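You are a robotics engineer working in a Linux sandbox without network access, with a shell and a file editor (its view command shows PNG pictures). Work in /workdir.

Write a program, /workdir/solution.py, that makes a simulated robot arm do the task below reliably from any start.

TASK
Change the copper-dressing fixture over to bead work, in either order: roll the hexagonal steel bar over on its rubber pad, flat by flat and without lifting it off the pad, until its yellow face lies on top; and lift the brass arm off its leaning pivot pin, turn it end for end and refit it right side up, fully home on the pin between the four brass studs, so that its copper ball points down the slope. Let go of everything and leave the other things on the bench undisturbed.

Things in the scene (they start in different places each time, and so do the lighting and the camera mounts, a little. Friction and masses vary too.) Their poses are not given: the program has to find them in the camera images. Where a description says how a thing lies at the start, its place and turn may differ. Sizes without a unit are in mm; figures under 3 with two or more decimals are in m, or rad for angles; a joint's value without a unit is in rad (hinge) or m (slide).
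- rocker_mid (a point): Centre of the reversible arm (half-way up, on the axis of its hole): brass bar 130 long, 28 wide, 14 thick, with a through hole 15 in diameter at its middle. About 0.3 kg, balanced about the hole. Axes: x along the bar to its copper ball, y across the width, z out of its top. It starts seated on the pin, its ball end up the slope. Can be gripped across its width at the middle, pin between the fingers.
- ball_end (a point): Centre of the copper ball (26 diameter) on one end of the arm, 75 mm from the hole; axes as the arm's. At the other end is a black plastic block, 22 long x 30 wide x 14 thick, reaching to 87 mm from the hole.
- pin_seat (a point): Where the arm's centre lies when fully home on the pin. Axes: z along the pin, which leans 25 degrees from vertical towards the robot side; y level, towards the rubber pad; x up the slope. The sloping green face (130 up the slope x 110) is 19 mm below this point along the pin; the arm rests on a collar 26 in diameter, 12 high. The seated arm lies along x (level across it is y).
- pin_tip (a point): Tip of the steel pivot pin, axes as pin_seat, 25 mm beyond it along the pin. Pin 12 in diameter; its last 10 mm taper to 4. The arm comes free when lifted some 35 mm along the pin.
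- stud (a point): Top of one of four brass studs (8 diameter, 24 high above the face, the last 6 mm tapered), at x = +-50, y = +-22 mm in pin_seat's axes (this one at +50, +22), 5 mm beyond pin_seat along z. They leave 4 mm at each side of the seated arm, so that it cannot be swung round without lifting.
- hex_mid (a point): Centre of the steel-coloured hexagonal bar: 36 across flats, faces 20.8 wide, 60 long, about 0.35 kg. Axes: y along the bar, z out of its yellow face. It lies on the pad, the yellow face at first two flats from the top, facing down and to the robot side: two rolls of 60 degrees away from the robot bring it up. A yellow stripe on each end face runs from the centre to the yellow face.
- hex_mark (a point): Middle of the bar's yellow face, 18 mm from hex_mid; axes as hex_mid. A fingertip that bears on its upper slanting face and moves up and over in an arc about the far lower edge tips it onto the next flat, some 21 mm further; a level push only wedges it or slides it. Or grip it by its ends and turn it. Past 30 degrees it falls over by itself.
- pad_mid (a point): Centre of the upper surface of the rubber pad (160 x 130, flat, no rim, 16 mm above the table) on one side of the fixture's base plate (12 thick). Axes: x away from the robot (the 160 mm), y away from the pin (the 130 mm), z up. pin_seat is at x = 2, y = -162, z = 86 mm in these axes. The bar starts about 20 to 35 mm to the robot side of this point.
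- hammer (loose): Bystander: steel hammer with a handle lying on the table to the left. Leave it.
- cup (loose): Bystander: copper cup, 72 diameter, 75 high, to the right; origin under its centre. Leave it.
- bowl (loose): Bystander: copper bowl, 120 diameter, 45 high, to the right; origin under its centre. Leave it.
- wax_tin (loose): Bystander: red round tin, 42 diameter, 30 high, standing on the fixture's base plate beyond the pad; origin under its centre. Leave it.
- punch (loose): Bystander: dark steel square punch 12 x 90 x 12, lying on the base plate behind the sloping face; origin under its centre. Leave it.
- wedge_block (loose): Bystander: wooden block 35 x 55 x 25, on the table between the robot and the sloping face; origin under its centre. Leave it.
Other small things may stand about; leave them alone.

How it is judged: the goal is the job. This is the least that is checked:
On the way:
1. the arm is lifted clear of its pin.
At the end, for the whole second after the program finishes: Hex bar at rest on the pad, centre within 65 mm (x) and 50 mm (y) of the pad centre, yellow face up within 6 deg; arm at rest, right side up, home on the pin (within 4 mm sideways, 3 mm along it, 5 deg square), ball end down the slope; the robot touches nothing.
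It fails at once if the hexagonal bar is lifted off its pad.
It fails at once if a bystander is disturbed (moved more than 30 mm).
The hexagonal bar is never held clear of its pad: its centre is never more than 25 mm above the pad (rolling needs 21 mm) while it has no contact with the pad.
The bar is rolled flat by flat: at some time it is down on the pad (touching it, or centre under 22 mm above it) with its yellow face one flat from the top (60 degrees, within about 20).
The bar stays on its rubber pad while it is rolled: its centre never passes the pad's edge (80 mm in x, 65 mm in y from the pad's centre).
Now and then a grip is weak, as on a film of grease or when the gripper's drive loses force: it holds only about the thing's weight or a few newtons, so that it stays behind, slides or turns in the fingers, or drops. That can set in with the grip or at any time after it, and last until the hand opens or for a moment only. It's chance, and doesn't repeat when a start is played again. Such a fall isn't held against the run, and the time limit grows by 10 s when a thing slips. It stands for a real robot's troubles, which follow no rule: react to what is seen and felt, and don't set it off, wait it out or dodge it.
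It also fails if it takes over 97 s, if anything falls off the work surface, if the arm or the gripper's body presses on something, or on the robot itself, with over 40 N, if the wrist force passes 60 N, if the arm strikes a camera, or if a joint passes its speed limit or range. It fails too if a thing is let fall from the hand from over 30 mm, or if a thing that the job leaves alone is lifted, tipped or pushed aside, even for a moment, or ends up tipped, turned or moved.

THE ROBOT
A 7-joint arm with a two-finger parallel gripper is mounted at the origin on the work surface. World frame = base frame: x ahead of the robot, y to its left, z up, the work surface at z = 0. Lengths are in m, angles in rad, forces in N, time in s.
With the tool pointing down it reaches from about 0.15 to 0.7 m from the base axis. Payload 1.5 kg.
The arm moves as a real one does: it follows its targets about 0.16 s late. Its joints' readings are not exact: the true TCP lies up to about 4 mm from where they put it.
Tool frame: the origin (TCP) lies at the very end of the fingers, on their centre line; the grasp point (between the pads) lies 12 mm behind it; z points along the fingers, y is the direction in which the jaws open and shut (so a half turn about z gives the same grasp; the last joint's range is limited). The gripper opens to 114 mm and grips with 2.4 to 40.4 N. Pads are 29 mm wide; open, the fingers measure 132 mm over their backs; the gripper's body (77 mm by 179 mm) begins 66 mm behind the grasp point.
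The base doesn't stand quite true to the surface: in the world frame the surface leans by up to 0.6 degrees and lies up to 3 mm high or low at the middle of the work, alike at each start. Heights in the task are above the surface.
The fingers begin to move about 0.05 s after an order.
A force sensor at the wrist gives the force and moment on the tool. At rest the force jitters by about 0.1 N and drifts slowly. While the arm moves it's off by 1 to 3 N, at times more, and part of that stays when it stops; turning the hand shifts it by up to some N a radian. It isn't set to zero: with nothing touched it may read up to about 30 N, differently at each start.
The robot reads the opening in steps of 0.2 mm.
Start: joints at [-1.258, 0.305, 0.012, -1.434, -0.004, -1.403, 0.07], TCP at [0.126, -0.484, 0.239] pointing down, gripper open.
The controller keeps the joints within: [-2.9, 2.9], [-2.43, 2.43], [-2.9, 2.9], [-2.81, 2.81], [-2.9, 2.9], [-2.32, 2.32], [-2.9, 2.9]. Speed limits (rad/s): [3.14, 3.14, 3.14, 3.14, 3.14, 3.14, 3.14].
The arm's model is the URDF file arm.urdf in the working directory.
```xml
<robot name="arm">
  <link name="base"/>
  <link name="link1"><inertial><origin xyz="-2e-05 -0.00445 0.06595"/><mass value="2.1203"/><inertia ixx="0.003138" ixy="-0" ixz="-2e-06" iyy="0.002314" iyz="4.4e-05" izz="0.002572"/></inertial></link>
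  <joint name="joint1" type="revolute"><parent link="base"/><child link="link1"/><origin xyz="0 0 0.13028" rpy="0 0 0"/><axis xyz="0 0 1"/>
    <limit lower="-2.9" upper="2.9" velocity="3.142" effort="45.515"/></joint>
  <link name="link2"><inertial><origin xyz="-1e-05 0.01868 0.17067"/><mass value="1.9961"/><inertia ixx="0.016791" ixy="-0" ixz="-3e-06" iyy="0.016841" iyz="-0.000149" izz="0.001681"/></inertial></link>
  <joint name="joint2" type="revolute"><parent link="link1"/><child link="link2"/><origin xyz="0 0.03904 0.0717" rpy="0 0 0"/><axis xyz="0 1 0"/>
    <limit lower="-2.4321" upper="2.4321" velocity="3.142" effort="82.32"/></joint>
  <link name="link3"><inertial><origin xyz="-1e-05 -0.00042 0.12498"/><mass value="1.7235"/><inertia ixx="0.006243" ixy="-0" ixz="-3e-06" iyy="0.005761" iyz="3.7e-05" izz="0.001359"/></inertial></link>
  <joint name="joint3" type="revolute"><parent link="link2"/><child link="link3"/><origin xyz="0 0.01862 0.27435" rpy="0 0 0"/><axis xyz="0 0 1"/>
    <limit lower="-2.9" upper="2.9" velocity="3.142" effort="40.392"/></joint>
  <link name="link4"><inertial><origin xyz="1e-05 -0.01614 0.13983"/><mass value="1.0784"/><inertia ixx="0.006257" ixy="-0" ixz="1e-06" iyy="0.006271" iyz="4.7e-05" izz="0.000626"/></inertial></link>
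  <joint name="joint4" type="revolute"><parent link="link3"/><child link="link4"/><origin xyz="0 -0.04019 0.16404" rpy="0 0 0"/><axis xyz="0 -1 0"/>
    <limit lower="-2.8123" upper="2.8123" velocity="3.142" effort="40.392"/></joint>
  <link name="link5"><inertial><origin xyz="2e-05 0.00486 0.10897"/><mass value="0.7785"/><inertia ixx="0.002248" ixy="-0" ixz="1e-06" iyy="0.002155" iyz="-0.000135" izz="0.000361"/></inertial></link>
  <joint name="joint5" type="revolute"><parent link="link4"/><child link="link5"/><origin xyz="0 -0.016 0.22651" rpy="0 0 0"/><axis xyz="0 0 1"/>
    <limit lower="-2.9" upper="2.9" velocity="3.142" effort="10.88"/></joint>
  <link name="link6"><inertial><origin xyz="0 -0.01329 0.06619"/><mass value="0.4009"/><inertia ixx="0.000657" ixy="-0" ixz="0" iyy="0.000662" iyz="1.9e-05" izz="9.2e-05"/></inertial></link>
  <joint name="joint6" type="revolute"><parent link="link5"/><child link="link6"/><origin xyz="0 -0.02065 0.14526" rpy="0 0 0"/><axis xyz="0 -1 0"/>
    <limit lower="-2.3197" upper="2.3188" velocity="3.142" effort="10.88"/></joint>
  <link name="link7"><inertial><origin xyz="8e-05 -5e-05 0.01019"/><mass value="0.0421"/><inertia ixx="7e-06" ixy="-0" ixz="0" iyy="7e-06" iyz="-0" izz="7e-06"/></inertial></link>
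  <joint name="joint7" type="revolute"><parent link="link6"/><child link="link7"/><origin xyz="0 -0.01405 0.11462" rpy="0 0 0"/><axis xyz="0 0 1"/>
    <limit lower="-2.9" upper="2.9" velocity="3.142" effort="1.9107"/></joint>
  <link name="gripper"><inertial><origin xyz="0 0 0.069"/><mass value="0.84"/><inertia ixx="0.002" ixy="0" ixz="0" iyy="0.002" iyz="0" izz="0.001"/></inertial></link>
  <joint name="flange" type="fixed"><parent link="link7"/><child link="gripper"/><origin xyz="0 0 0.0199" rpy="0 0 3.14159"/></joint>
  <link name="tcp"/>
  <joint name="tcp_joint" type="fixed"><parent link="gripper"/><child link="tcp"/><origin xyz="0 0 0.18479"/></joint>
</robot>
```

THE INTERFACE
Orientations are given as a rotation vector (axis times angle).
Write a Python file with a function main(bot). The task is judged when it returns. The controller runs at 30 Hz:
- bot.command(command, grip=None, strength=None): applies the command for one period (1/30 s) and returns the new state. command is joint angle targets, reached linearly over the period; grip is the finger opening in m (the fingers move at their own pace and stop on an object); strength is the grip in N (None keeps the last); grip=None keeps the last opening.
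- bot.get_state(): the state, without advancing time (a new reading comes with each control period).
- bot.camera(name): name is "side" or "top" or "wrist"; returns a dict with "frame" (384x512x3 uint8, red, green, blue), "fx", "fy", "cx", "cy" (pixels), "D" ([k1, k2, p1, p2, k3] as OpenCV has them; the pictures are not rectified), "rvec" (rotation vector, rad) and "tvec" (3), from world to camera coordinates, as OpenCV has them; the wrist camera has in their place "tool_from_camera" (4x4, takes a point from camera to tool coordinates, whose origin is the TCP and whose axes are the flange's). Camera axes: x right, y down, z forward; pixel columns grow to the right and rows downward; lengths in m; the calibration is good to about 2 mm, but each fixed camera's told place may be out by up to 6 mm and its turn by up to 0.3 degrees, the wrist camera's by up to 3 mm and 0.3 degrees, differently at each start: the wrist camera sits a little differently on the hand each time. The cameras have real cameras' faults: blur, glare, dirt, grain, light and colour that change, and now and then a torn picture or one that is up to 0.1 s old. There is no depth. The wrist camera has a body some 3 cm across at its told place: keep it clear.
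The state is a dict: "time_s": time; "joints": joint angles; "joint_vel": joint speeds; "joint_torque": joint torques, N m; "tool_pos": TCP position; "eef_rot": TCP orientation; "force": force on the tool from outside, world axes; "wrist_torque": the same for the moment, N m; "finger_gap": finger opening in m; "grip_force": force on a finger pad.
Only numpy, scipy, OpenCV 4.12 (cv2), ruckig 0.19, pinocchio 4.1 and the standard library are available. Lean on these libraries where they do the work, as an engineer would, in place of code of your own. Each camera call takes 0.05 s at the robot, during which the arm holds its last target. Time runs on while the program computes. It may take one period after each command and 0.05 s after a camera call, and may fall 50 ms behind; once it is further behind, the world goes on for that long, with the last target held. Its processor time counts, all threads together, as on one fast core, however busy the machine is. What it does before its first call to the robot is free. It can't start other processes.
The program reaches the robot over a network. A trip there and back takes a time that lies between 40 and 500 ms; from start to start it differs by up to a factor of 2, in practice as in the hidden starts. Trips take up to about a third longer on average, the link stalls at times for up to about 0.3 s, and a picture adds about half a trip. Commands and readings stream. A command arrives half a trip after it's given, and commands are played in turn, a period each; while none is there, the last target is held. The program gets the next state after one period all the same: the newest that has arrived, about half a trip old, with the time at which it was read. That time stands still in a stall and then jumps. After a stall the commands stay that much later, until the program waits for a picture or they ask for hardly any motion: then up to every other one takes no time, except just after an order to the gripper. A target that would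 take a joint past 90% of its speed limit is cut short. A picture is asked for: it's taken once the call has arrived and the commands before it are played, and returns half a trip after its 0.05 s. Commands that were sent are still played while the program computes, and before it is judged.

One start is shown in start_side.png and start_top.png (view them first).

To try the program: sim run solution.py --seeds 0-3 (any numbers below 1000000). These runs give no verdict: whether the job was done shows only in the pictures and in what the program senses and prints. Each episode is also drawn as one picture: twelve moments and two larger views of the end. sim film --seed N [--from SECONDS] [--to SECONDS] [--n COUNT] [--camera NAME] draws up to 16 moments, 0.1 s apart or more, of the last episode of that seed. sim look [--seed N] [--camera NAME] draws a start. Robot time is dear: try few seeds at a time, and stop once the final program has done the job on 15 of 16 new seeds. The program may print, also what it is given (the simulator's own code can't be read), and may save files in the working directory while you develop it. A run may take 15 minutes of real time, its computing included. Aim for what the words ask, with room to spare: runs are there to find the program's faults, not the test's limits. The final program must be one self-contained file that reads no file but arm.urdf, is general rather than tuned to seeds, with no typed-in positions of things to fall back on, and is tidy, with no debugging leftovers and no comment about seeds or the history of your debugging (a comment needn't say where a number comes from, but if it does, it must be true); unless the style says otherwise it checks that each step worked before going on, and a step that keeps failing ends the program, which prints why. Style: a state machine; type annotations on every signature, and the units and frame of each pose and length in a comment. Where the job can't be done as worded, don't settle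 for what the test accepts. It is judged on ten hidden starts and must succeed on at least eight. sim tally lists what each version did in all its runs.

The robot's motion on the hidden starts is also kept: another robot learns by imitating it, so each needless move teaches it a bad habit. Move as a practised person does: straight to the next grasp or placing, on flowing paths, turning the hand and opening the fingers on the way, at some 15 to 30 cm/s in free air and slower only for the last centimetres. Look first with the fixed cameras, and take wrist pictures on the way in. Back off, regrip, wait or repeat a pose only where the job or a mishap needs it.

View /workdir/start_side.png

View /workdir/start_top.png

```bash
cd /workdir; ls -la; sim --help; sim run --help; sim look --help; sim film --help; nproc; python -V; python -c "import matplotlib"
```

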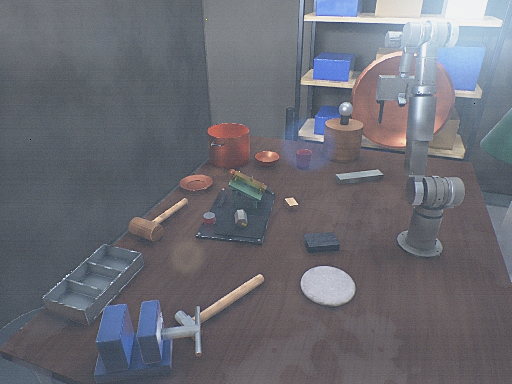

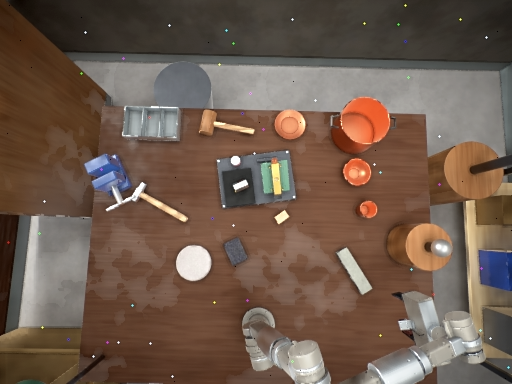

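```text
total 580
drwxr-xr-x  3 agent agent   4096 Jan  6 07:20 .
drwxr-xr-x 23 root  root    4096 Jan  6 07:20 ..
-rw-r--r--  1 agent agent   3461 Jan  1  1970 arm.urdf
drwxr-xr-x  2 agent agent   4096 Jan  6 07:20 pics
-rw-r--r--  1 agent agent 338405 Jan  1  1970 start_side.png
-rw-r--r--  1 agent agent 236729 Jan  1  1970 start_top.png
usage: sim [-h] {run,look,film,tally} ...

positional arguments:
  {run,look,film,tally}

options:
  -h, --help            show this help message and exit
usage: sim run [-h] [--seeds SEEDS] [--film] program

positional arguments:
  program

options:
  -h, --help     show this help message and exit
  --seeds SEEDS
  --film
usage: sim look [-h] [--seed SEED] [--camera CAMERA]

options:
  -h, --help       show this help message and exit
  --seed SEED
  --camera CAMERA
usage: sim film [-h] [--seed SEED] [--from START] [--to STOP] [--n N]
                [--camera CAMERA]

options:
  -h, --help       show this help message and exit
  --seed SEED
  --from START
  --to STOP
  --n N
  --camera CAMERA
4
Python 3.13.15
Traceback (most recent call last):
  File "<string>", line 1, in <module>
    import matplotlib
ModuleNotFoundError: No module named 'matplotlib'
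```

```bash
cd /workdir; ls pics; sim look --seed 1; sim look --seed 2 --camera top; sim look --seed 2 --camera wrist; ls pics; python -c "
import cv2,numpy as np
a=cv2.imread('start_top.png')[130:230,200:320];b=cv2.imread('start_side.png')[155:255,180:300]
cv2.imwrite('pics/z.png',cv2.resize(np.hstack([a,b]),None,fx=6,fy=6,interpolation=cv2.INTER_CUBIC))"
```

View /workdir/pics/z.png

```text
picture: /workdir/pics/look_1.png
picture: /workdir/pics/look_2.png
picture: /workdir/pics/look_3.png
look_1.png
look_2.png
look_3.png
```

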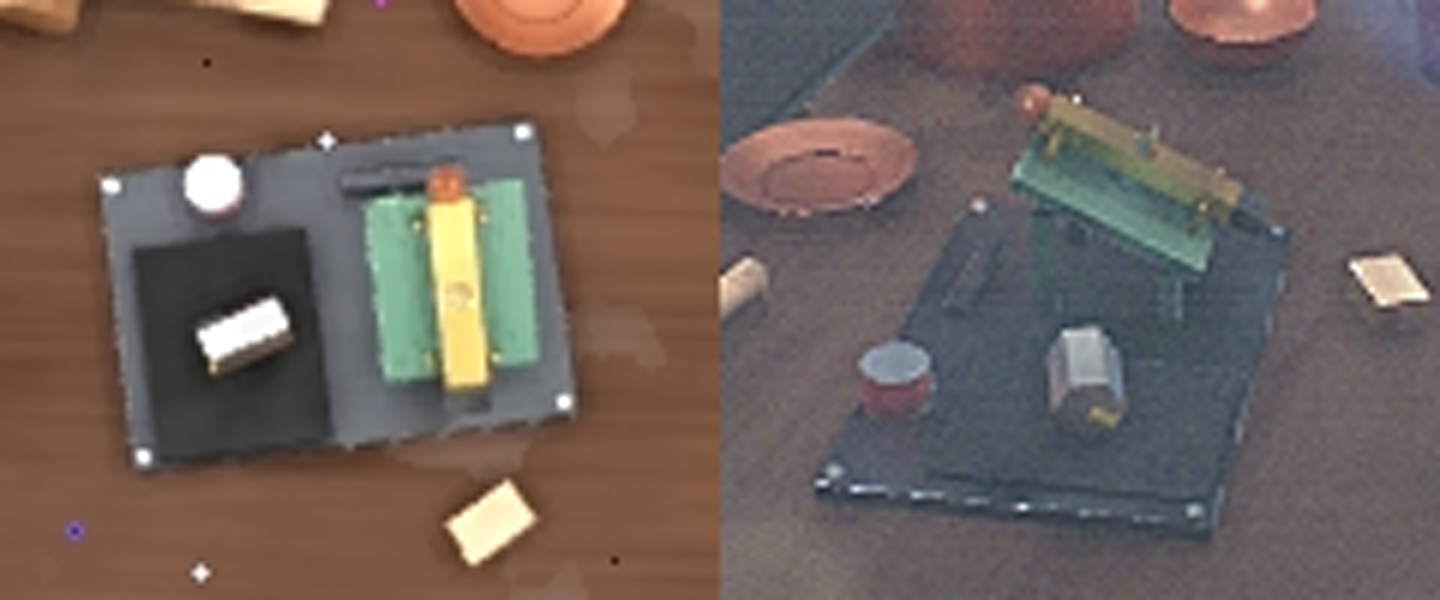

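View /workdir/pics/look_1.png

View /workdir/pics/look_2.png

View /workdir/pics/look_3.png

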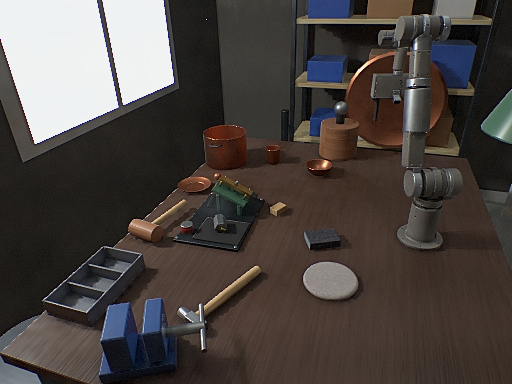

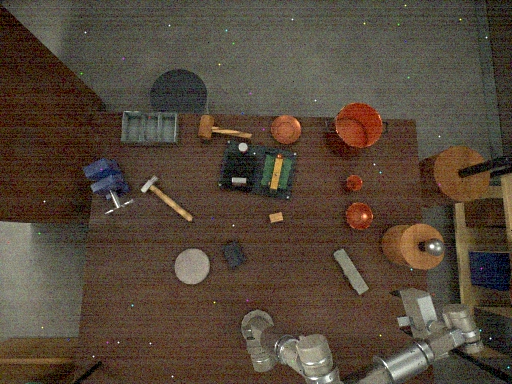

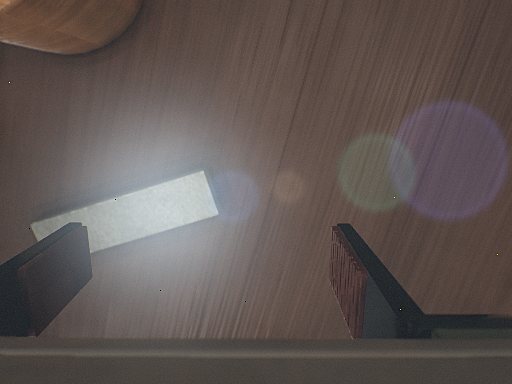

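```bash
cd /workdir; mkdir -p dev data; cat > dev/grab0.py <<'E'
import numpy as np, pickle, time
def main(bot):
    s=bot.get_state(); print(s)
    d={}
    for n in ("top","side","wrist"):
        c=bot.camera(n); d[n]=c
        print(n,{k:v for k,v in c.items() if k!='frame'}, bot.get_state()['time_s'])
    pickle.dump(d,open('data/g0_%d.pkl'%(time.time()*1000%1e9),'wb'))
    print(dir(bot))
E
time sim run dev/grab0.py --seeds 0; ls data pics
```

```text
seed 0: ran (2.1 s)
  peaks (forces smoothed over 0.04 s; joint_speed as a share of its limit): {'wrist_N': 0.13, 'joint_speed': 0.0}
  printed:
    {'time_s': 0.0, 'joints': array([-1.25880067e+00,  3.04910200e-01,  1.44804408e-02, -1.43392580e+00,
           -2.49604827e-04, -1.40110865e+00,  6.75494758e-02]), 'joint_vel': array([-0.00146189, -0.00070445, -0.00141286,  0.0002608 , -0.00223419,
            0.00135806,  0.00065874]), 'joint_torque': array([-4.43057326e-02, -2.01499318e+01, -5.95508622e-01,  1.05567076e+01,
           -4.85337225e-01, -2.50838506e-01,  9.08159433e-03]), 'tool_pos': array([ 0.12815406, -0.48390252,  0.23828844]), 'eef_rot': array([-2.48707213,  1.91532644, -0.00576475]), 'force': array([  8.24704922,  15.8832361 , -26.60648689]), 'wrist_torque': array([ 0.54736276, -0.01709955,  0.15827467]), 'grip_force': 0.0, 'finger_gap': 0.114185}
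    top {'fx': 279.648, 'fy': 279.648, 'cx': 255.64933333333332, 'cy': 197.2493333333333, 'D': array([0., 0., 0., 0., 0.]), 'rvec': array([ 2.14502498, -2.15916621,  0.16659713]), 'tvec': array([0.0195556 , 0.55162706, 1.16348522])} 0.2
    side {'fx': 369.616, 'fy': 369.728, 'cx': 258.42266666666666, 'cy': 193.20133333333334, 'D': array([ 5.900e-03, -4.444e-02, -1.500e-04, -7.000e-05,  3.001e-02]), 'rvec': array([ 0.44297909, -2.52877787,  1.52244138]), 'tvec': array([0.51786133, 0.16919504, 1.18733766])} 0.4667
    wrist {'fx': 370.968, 'fy': 371.016, 'cx': 256.236, 'cy': 191.884, 'D': array([ 6.880e-03, -5.563e-02, -2.800e-04,  6.000e-05,  3.767e-02]), 'tool_from_camera': array([[ 4.76741242e-05, -9.70784070e-01, -2.39954761e-01,
             6.82193191e-02],
           [ 9.99998710e-01, -3.38976884e-04,  1.57007688e-03,
             2.31586902e-02],
           [-1.60554474e-03, -2.39954526e-01,  9.70782801e-01,
            -1.66258522e-01],
           [ 0.00000000e+00,  0.00000000e+00,  0.00000000e+00,
             1.00000000e+00]])} 0.725
    ['MotionError', '__class__', '__delattr__', '__dict__', '__dir__', '__doc__', '__eq__', '__format__', '__ge__', '__getattribute__', '__getstate__', '__gt__', '__hash__', '__init__', '__init_subclass__', '__le__', '__lt__', '__module__', '__ne__', '__new__', '__reduce__', '__reduce_ex__', '__repr__', '__setattr__', '__sizeof__', '__str__', '__subclasshook__', '__weakref__', 'camera', 'command', 'get_state']
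1 run
data:
g0_220063239.pkl

pics:
look_1.png
look_2.png
look_3.png
z.png

real	0m4.606s
user	0m0.027s
sys	0m0.009s
```

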